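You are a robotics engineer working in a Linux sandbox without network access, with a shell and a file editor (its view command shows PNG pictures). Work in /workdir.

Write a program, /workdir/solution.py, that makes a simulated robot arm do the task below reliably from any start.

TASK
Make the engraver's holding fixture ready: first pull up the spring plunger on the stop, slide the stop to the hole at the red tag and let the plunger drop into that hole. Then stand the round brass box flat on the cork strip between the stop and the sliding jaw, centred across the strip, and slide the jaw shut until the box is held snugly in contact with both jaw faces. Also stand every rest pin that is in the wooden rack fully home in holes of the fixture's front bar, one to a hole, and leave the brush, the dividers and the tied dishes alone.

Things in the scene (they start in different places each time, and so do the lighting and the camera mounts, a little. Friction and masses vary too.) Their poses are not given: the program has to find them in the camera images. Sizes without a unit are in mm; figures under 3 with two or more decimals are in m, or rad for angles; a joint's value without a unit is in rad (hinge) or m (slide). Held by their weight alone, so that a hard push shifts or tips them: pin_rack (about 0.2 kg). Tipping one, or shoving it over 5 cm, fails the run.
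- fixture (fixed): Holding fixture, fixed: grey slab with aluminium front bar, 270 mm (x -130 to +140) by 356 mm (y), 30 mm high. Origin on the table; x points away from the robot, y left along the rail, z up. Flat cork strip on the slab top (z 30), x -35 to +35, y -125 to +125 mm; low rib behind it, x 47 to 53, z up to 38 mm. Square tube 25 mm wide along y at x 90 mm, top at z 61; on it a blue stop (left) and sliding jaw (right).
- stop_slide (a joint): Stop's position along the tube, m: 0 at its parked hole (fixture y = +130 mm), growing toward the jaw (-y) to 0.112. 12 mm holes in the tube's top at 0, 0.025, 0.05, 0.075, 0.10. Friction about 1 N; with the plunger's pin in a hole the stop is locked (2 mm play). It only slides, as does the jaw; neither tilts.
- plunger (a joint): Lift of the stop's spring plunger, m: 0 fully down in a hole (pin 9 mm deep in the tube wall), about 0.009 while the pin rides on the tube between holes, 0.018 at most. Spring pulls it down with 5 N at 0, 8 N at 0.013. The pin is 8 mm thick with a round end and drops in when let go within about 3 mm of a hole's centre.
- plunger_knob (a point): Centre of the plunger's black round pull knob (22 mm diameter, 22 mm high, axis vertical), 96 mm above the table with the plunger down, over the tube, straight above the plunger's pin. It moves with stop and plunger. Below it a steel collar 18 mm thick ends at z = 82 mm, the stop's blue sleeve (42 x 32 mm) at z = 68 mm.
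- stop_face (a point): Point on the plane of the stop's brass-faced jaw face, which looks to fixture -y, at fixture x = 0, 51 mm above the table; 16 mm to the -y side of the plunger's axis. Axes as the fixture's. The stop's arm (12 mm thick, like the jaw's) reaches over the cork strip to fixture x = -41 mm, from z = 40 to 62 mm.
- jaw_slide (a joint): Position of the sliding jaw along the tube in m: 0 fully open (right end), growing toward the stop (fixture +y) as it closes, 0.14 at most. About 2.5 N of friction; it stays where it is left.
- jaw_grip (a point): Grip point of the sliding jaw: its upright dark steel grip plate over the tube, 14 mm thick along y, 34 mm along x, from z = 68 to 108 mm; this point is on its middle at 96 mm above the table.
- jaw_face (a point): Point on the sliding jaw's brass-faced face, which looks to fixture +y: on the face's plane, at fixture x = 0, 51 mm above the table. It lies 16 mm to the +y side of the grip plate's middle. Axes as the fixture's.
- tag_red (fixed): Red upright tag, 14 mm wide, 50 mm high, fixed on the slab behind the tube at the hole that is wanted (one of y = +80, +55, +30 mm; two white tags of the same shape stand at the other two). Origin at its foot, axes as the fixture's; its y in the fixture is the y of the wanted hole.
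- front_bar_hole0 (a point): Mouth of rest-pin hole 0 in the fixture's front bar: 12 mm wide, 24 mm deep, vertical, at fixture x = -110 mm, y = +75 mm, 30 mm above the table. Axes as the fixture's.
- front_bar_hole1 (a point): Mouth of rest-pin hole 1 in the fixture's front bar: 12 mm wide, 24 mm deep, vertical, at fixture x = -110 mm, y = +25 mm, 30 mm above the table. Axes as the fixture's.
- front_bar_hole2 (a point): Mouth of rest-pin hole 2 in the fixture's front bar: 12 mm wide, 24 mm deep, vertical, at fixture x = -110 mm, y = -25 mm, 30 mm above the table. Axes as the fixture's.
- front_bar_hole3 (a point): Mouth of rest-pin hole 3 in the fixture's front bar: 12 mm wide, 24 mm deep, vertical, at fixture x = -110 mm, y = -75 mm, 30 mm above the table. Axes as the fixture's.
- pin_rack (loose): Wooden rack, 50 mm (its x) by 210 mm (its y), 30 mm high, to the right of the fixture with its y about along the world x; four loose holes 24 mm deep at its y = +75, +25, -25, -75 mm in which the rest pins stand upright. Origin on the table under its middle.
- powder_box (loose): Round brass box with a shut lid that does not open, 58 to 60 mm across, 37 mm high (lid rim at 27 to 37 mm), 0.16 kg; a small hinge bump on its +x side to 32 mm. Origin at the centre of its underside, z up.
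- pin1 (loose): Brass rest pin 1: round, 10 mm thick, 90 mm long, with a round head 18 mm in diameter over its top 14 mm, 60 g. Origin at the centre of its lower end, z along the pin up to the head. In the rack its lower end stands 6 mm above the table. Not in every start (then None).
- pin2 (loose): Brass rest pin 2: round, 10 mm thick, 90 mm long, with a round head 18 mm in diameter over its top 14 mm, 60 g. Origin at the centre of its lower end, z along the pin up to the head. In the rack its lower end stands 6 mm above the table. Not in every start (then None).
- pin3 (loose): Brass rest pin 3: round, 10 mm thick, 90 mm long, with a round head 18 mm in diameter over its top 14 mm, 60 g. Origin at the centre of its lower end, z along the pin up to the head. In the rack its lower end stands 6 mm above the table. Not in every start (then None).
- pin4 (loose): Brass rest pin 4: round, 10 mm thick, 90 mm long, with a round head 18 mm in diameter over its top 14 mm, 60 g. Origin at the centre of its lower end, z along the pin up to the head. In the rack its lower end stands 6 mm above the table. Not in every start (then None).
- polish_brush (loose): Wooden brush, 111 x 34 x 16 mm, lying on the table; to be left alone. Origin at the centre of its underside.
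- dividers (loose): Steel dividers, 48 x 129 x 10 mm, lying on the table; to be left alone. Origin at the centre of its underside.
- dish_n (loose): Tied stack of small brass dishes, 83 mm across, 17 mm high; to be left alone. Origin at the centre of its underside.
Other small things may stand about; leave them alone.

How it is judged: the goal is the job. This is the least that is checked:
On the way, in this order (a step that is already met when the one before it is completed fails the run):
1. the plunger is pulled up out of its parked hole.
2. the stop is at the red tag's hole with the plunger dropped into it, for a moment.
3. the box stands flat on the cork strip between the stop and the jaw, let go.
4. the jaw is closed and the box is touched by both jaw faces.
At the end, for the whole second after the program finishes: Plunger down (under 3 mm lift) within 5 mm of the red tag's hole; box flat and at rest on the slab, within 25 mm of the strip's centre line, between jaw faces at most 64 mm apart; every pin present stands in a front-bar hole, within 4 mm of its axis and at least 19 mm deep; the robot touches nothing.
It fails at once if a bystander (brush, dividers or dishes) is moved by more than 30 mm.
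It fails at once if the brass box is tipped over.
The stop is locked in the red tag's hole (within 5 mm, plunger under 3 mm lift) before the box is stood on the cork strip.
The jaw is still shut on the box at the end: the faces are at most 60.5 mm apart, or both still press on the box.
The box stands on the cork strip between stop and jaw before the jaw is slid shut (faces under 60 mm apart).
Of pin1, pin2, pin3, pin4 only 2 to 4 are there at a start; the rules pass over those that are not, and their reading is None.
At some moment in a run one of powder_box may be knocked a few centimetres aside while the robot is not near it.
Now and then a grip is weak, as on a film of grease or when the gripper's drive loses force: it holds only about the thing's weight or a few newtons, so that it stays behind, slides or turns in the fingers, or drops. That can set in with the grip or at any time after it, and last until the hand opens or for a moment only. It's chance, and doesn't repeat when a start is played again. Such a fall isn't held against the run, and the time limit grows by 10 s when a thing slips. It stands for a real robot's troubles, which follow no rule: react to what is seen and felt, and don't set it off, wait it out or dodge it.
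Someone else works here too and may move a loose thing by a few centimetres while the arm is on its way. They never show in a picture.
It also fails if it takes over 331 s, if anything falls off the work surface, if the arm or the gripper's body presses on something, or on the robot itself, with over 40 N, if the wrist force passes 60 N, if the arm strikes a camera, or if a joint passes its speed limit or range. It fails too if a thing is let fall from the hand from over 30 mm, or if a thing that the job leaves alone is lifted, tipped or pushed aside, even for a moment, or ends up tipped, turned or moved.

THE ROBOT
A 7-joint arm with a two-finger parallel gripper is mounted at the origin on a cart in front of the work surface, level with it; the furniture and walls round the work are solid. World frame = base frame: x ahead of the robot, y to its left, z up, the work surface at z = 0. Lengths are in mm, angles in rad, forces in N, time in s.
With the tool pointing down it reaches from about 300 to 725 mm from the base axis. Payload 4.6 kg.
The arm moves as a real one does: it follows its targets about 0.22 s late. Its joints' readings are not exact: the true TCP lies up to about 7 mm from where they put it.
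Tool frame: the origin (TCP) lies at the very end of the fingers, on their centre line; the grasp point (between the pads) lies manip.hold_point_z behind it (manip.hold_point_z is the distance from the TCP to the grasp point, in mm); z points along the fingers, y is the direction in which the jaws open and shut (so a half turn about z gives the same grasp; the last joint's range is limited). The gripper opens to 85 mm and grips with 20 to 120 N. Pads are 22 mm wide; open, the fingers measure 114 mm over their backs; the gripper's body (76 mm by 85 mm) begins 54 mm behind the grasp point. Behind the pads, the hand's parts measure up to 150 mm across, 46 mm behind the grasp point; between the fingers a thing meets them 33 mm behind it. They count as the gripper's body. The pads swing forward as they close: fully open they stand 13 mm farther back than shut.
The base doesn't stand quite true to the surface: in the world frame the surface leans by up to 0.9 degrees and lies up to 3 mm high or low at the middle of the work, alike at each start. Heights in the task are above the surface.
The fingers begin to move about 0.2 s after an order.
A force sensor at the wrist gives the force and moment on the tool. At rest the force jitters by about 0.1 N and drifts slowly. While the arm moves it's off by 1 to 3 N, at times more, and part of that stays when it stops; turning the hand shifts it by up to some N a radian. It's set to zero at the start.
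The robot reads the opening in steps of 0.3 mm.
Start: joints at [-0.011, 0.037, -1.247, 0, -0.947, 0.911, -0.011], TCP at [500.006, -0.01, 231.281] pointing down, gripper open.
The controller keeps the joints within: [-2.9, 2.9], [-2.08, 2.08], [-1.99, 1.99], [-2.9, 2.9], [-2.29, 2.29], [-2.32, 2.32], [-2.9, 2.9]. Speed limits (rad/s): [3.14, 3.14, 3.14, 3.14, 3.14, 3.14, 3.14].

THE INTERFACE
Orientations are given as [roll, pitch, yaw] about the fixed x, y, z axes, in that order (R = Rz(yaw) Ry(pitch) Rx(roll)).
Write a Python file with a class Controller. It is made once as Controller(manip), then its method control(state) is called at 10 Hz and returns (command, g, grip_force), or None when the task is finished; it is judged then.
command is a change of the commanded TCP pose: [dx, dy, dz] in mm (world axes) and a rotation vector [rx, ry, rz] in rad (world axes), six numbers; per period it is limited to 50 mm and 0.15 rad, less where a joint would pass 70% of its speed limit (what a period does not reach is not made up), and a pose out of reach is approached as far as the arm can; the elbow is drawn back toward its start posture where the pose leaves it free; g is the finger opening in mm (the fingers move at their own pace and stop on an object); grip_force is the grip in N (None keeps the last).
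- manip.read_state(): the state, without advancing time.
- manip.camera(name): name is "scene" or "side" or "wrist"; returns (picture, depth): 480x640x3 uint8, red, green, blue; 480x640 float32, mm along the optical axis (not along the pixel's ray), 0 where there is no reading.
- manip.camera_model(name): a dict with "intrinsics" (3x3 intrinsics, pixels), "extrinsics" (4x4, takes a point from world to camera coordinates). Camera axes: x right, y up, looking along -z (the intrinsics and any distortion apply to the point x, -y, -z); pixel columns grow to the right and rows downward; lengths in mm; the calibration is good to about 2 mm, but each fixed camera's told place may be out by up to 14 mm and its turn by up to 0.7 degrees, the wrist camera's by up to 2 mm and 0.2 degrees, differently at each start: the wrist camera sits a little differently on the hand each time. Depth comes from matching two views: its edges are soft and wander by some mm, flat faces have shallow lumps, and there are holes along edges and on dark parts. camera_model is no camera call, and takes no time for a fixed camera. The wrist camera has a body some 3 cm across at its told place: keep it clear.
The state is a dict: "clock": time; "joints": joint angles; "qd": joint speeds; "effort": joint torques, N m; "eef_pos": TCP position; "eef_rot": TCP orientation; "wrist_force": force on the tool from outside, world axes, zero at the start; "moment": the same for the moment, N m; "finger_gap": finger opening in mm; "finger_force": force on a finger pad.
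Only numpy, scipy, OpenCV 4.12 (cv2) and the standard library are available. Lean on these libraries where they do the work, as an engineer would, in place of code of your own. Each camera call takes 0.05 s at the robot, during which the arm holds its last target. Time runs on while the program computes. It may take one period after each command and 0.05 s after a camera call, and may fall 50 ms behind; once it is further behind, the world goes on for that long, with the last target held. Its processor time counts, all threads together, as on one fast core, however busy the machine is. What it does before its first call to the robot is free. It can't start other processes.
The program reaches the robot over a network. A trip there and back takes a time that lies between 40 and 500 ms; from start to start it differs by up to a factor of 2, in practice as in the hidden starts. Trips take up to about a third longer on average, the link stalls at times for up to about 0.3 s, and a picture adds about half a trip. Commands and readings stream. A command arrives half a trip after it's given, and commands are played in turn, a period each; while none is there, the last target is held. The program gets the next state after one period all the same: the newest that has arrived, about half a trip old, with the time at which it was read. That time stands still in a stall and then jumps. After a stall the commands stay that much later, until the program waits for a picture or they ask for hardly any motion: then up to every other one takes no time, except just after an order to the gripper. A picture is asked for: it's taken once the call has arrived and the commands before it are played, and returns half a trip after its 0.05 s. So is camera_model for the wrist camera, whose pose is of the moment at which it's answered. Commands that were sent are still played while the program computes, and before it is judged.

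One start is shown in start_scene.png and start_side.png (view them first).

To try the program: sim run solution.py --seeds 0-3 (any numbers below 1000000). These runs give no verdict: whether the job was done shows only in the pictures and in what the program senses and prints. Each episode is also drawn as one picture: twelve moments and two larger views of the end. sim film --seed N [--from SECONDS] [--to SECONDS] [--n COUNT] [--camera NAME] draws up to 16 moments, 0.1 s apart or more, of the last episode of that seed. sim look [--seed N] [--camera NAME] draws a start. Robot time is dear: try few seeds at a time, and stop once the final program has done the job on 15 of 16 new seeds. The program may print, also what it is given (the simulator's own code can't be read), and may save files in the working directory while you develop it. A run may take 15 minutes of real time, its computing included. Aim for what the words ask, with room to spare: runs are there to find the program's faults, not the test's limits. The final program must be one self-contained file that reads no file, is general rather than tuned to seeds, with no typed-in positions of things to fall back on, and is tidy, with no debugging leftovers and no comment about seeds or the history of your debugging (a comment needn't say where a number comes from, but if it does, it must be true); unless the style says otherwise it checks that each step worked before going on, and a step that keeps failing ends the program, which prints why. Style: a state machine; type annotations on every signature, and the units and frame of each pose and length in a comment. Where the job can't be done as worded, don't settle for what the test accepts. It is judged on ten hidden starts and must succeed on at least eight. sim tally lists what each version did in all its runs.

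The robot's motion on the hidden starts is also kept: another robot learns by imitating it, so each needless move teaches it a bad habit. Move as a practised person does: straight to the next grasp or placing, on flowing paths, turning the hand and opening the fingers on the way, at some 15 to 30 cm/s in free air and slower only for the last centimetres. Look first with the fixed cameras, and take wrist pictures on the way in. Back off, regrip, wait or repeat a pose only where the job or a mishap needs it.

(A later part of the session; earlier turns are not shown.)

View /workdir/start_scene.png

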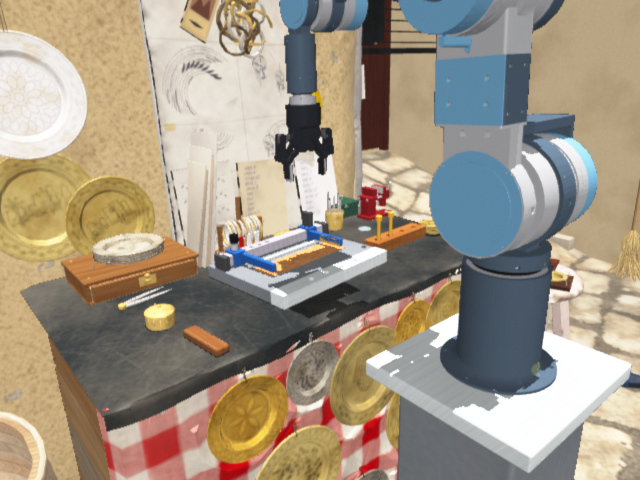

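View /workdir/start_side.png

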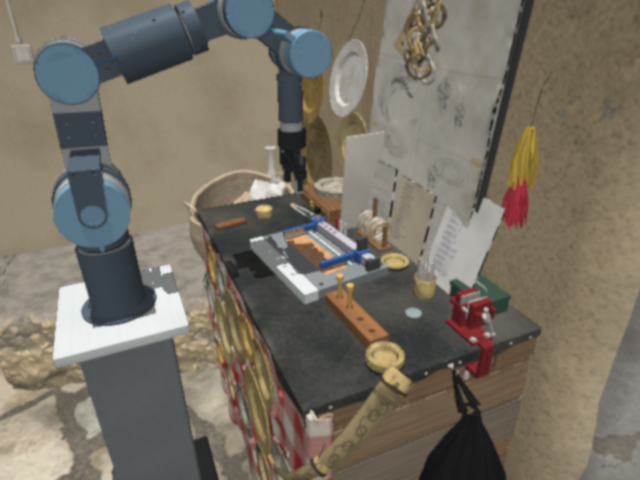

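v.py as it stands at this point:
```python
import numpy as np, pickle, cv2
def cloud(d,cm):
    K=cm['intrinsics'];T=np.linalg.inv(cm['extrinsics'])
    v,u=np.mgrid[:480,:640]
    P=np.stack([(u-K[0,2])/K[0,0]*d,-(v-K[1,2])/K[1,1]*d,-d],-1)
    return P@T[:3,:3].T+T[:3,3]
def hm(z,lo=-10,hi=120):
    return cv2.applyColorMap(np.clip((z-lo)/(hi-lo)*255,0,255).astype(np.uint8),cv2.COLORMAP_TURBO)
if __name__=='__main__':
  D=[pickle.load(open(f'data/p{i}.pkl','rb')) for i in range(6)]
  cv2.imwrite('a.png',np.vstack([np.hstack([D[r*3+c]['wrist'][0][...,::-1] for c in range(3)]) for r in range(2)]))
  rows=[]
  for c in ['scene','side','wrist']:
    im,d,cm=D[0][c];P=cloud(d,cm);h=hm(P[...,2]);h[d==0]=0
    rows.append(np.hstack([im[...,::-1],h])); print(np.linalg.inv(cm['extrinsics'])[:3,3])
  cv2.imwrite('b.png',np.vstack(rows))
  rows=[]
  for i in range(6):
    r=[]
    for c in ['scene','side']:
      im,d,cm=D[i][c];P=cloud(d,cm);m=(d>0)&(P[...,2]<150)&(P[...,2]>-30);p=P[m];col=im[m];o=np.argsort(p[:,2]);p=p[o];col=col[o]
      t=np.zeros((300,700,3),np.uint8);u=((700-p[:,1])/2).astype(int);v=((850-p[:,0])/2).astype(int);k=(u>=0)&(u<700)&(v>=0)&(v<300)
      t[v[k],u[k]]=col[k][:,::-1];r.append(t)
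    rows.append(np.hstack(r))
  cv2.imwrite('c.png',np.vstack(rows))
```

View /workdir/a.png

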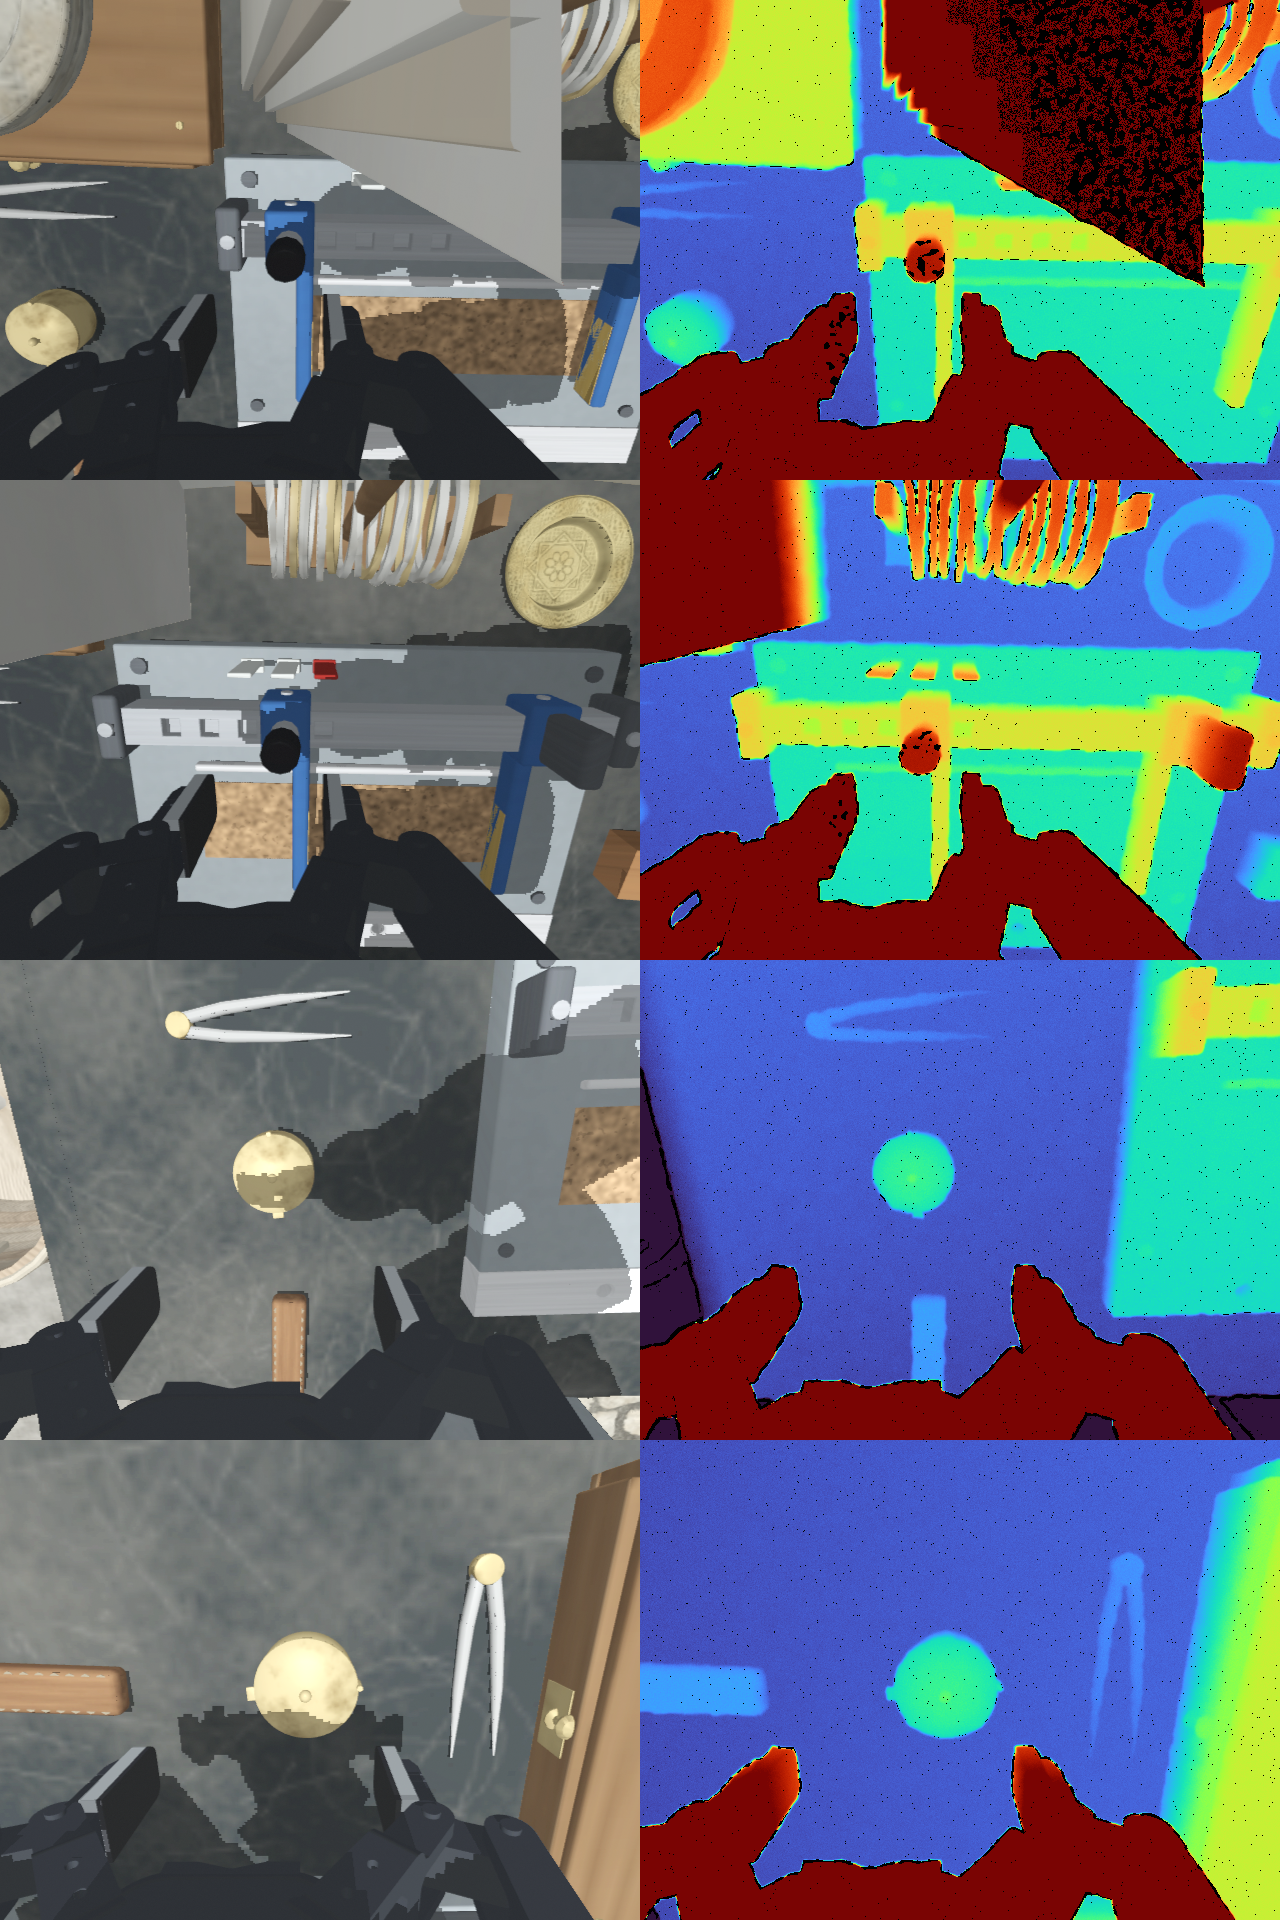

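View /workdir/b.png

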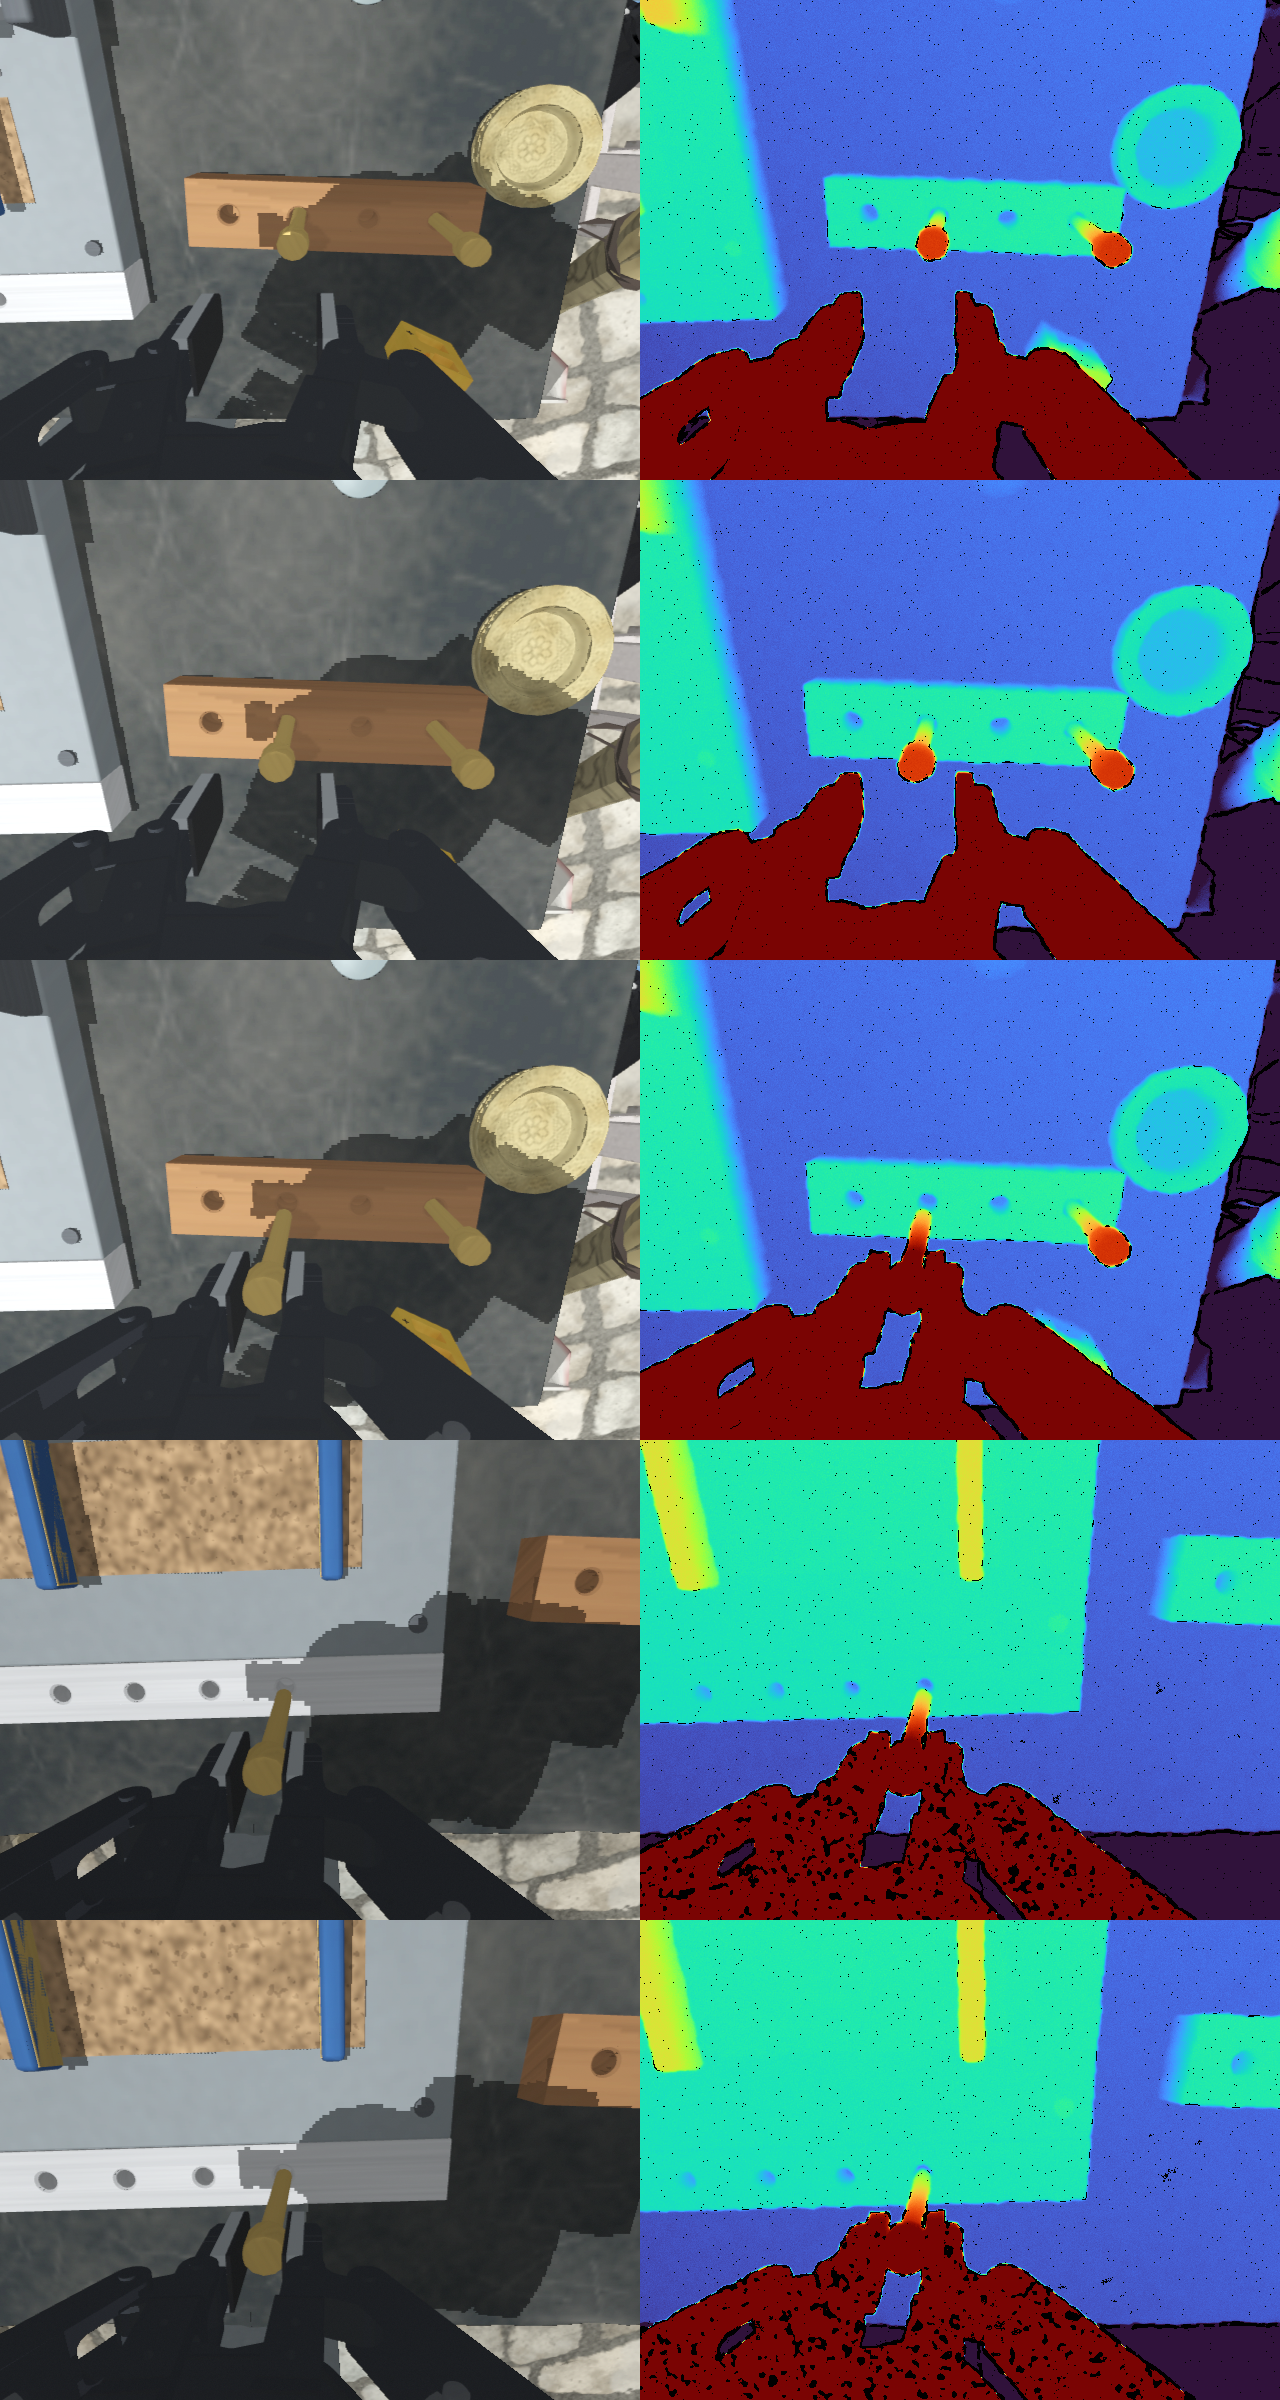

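```bash
cd /workdir; cat > a4.py <<'E'
from v import *
from scipy.spatial.transform import Rotation as Rot
np.set_printoptions(precision=2,suppress=True,linewidth=160)
log,pics=pickle.load(open('data/e0.pkl','rb'));Pz={p[0]:p for p in pics}
def T(st):
    t=np.eye(4);t[:3,:3]=Rot.from_euler('xyz',st['eef_rot']).as_matrix();t[:3,3]=st['eef_pos'];return t
cm0=Pz['start'][3];M=cm0['extrinsics']@T(Pz['start'][5])
def cl(t,tool=False):
    _,im,d,cm,a,b=Pz[t];return im,d,cloud(d,dict(intrinsics=cm0['intrinsics'],extrinsics=M if tool else M@np.linalg.inv(T(b))))
for t in ['knob_moving','knob']:
    im,d,P=cl(t);m=(d>0)&(np.linalg.norm(P[...,:2]-[643,142],axis=2)<18)&(abs(P[...,2]-111)<3);print(t,P[m].mean(0),Pz[t][5]['qd'])
for t in ['box_moving','box','box2']:
    im,d,P=cl(t);m=(d>0)&(np.linalg.norm(P[...,:2]-[535,335],axis=2)<60)&(abs(P[...,2]-35)<9);print(t,P[m].mean(0),Pz[t][5]['joints'])
    c=P[m].mean(0);r=np.linalg.norm(P[...,:2]-c[:2],axis=2);print([round(np.median(P[(d>0)&(r>k)&(r<k+3)&(P[...,2]<60)][:,2]),1) for k in range(0,45,3)])
for t in ['knob','knob2']:
    im,d,P=cl(t)
    for z in range(60,300,30):
        m=(d>0)&(P[...,2]>z)&(P[...,2]<z+30)&(P[...,0]>695)&(P[...,1]>60)&(P[...,1]<230)
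        if m.sum()>20: print(t,z,np.percentile(P[m][:,0],.5).round(),np.percentile(P[m][:,1],[1,99]))
for i in range(6):
    D=pickle.load(open(f'data/p{i}.pkl','rb'));im,d,cm=D['side'];P=cloud(d,cm);m=(d>0)&(P[...,2]>130)&(P[...,2]<400)&(P[...,0]>650)&(abs(P[...,1]-150)<100);print(np.percentile(P[m][:,0],[1,5]))
im,d,P=cl('over',True)
for z in range(-25,80,5):
    m=(d>0)&(abs(P[...,2]-z)<2.5)&(abs(P[...,0])<15)&(abs(P[...,1])<7)&(im[...,0].astype(int)-im[...,2]>30)
    if m.sum(): print(z,m.sum(),P[m].mean(0),P[m][:,0].max().round(2))
print([(l[0]['wrist_force'].round(1),round(l[0]['finger_gap'],1),round(l[0]['finger_force'])) for l in log[-105:-50:2]])
z=lambda t,r:cv2.resize(Pz[t][1][r][...,::-1],(600,600),interpolation=cv2.INTER_CUBIC)
zz=lambda t,r,lo,hi:cv2.resize(hm(cl(t)[2][r][...,2],lo,hi),(600,600))
s=np.s_
cv2.imwrite('a.png',np.vstack([np.hstack([z('over',s[230:380,200:350]),z('held',s[220:370,200:350]),z('box2',s[170:320,230:380])]),np.hstack([zz('over',s[230:380,200:350],20,150),z('knob2',s[160:310,210:360]),zz('box2',s[170:320,230:380],0,45)])]))
E
python3 a4.py
```

View /workdir/a.png

View /workdir/pics/film_7_0.png

```text
knob_moving [647.39 143.26 110.08] [0.03 0.1  0.09 0.   0.05 0.04 0.02]
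knob [645.59 141.1  111.09] [ 0. -0.  0. -0.  0.  0. -0.]
box_moving [545.32 347.28  36.26] [ 0.55  0.44 -1.   -0.   -0.73  0.97  0.55]
[np.float64(42.8), np.float64(40.2), np.float64(39.5), np.float64(39.2), np.float64(38.6), np.float64(37.9), np.float64(36.9), np.float64(35.6), np.float64(34.3), np.float64(23.8), np.float64(3.9), np.float64(3.4), np.float64(3.5), np.float64(3.4), np.float64(3.4)]
box [546.44 344.84  36.37] [ 0.55  0.45 -1.   -0.   -0.73  0.97  0.55]
[np.float64(42.1), np.float64(40.3), np.float64(39.5), np.float64(39.2), np.float64(38.6), np.float64(38.0), np.float64(37.1), np.float64(35.8), np.float64(34.3), np.float64(23.3), np.float64(4.0), np.float64(3.6), np.float64(3.6), np.float64(3.5), np.float64(3.3)]
box2 [544.75 346.52  36.5 ] [ 0.55  0.47 -1.1   0.   -0.71  0.86 -1.02]
[np.float64(41.9), np.float64(40.2), np.float64(39.7), np.float64(39.3), np.float64(38.8), np.float64(38.0), np.float64(37.0), np.float64(35.8), np.float64(33.5), np.float64(22.9), np.float64(3.6), np.float64(3.5), np.float64(3.4), np.float64(3.4), np.float64(3.3)]
knob 60 696.0 [152.35 229.58]
knob 90 711.0 [134.79 165.54]
knob 120 709.0 [130.96 158.98]
knob 150 709.0 [127.12 152.88]
knob 180 707.0 [120.21 146.19]
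knob 210 699.0 [ 86.58 138.91]
knob 240 700.0 [ 94.4  128.41]
knob2 60 709.0 [ 60.28 137.45]
knob2 90 709.0 [ 62.04 133.96]
knob2 120 707.0 [125.63 130.44]
knob2 150 707.0 [121.77 126.54]
knob2 180 708.0 [117.87 122.57]
knob2 210 709.0 [116.53 119.24]
[711.79 718.17]
[720.36 726.6 ]
[721.74 728.18]
[720.06 727.09]
[711.78 716.65]
[705.25 710.63]
-25 15 [  1.01   6.36 -24.08] 4.46
-20 1174 [ -0.21  -0.21 -19.44] 7.42
-15 257 [  4.68   0.09 -15.18] 7.69
-10 157 [  4.94   0.41 -10.54] 7.65
-5 32 [ 5.02  0.37 -5.43] 6.65
0 33 [2.96 1.15 0.31] 4.9
5 68 [2.33 0.6  5.19] 3.47
10 84 [1.98 0.88 9.95] 3.65
15 77 [ 1.95  1.17 14.95] 3.29
20 85 [ 1.6   1.12 20.02] 3.5
25 72 [ 1.95  0.86 25.01] 3.54
30 68 [ 1.69  0.56 30.13] 3.4
35 58 [ 1.79  0.95 35.24] 3.69
40 52 [ 1.58  0.52 39.99] 3.56
45 62 [ 1.79  0.63 45.16] 3.67
50 52 [ 1.31  0.99 50.21] 3.77
55 62 [ 2.02  1.14 54.8 ] 4.32
60 53 [ 1.92  1.47 60.23] 4.36
65 35 [ 1.55  1.29 64.76] 4.17
70 17 [ 0.61  1.1  69.5 ] 3.71
75 11 [ 0.04  0.88 74.68] 2.07
[(array([-0.2,  0.6,  0.3]), 40.0, 0), (array([-0.6,  0. ,  0.7]), 40.0, 0), (array([-0.1,  0.5, -0.2]), 40.0, 0), (array([0.3, 0.2, 0.4]), 40.0, 0), (array([-0. ,  0.4,  0.2]), 40.0, 0), (array([ 0.1, -0.1,  0.7]), 40.0, 0), (array([0.1, 0.1, 0.6]), 40.0, 0), (array([-0.2, -0. , -0. ]), 40.0, 0), (array([0.8, 0.5, 0.2]), 40.0, 0), (array([ 0. , -0. ,  0.1]), 40.0, 0), (array([-0.1,  0.5,  0.2]), 40.0, 0), (array([0.2, 0.1, 0.1]), 26.7, 0), (array([ 0.1, -0.1,  5.8]), 16.6, 30), (array([-0.2,  0.1,  5.8]), 16.6, 30), (array([-0.1,  0.1,  6. ]), 16.6, 30), (array([-0.1,  0.2,  5.9]), 16.6, 30), (array([-0.3,  0.4,  3.5]), 16.6, 30), (array([-0.2, -0.4, -1.8]), 16.6, 29), (array([-0.1,  0. ,  0.5]), 16.6, 29), (array([-0.1,  0. , -0.5]), 16.6, 29), (array([ 0.1,  0.1, -0.7]), 16.6, 29), (array([ 0.2, -0.1, -0.4]), 16.6, 29), (array([-0.1, -0.5, -0.6]), 16.6, 29), (array([ 0.6, -0.1, -0.4]), 16.6, 29), (array([ 0.3, -0.3, -1.1]), 16.6, 29), (array([-0.7, -0.5, -0.5]), 16.6, 29), (array([-0.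 , -0.8, -0.1]), 16.6, 29), (array([ 0.3, -0.1, -0.3]), 16.6, 29)]
```

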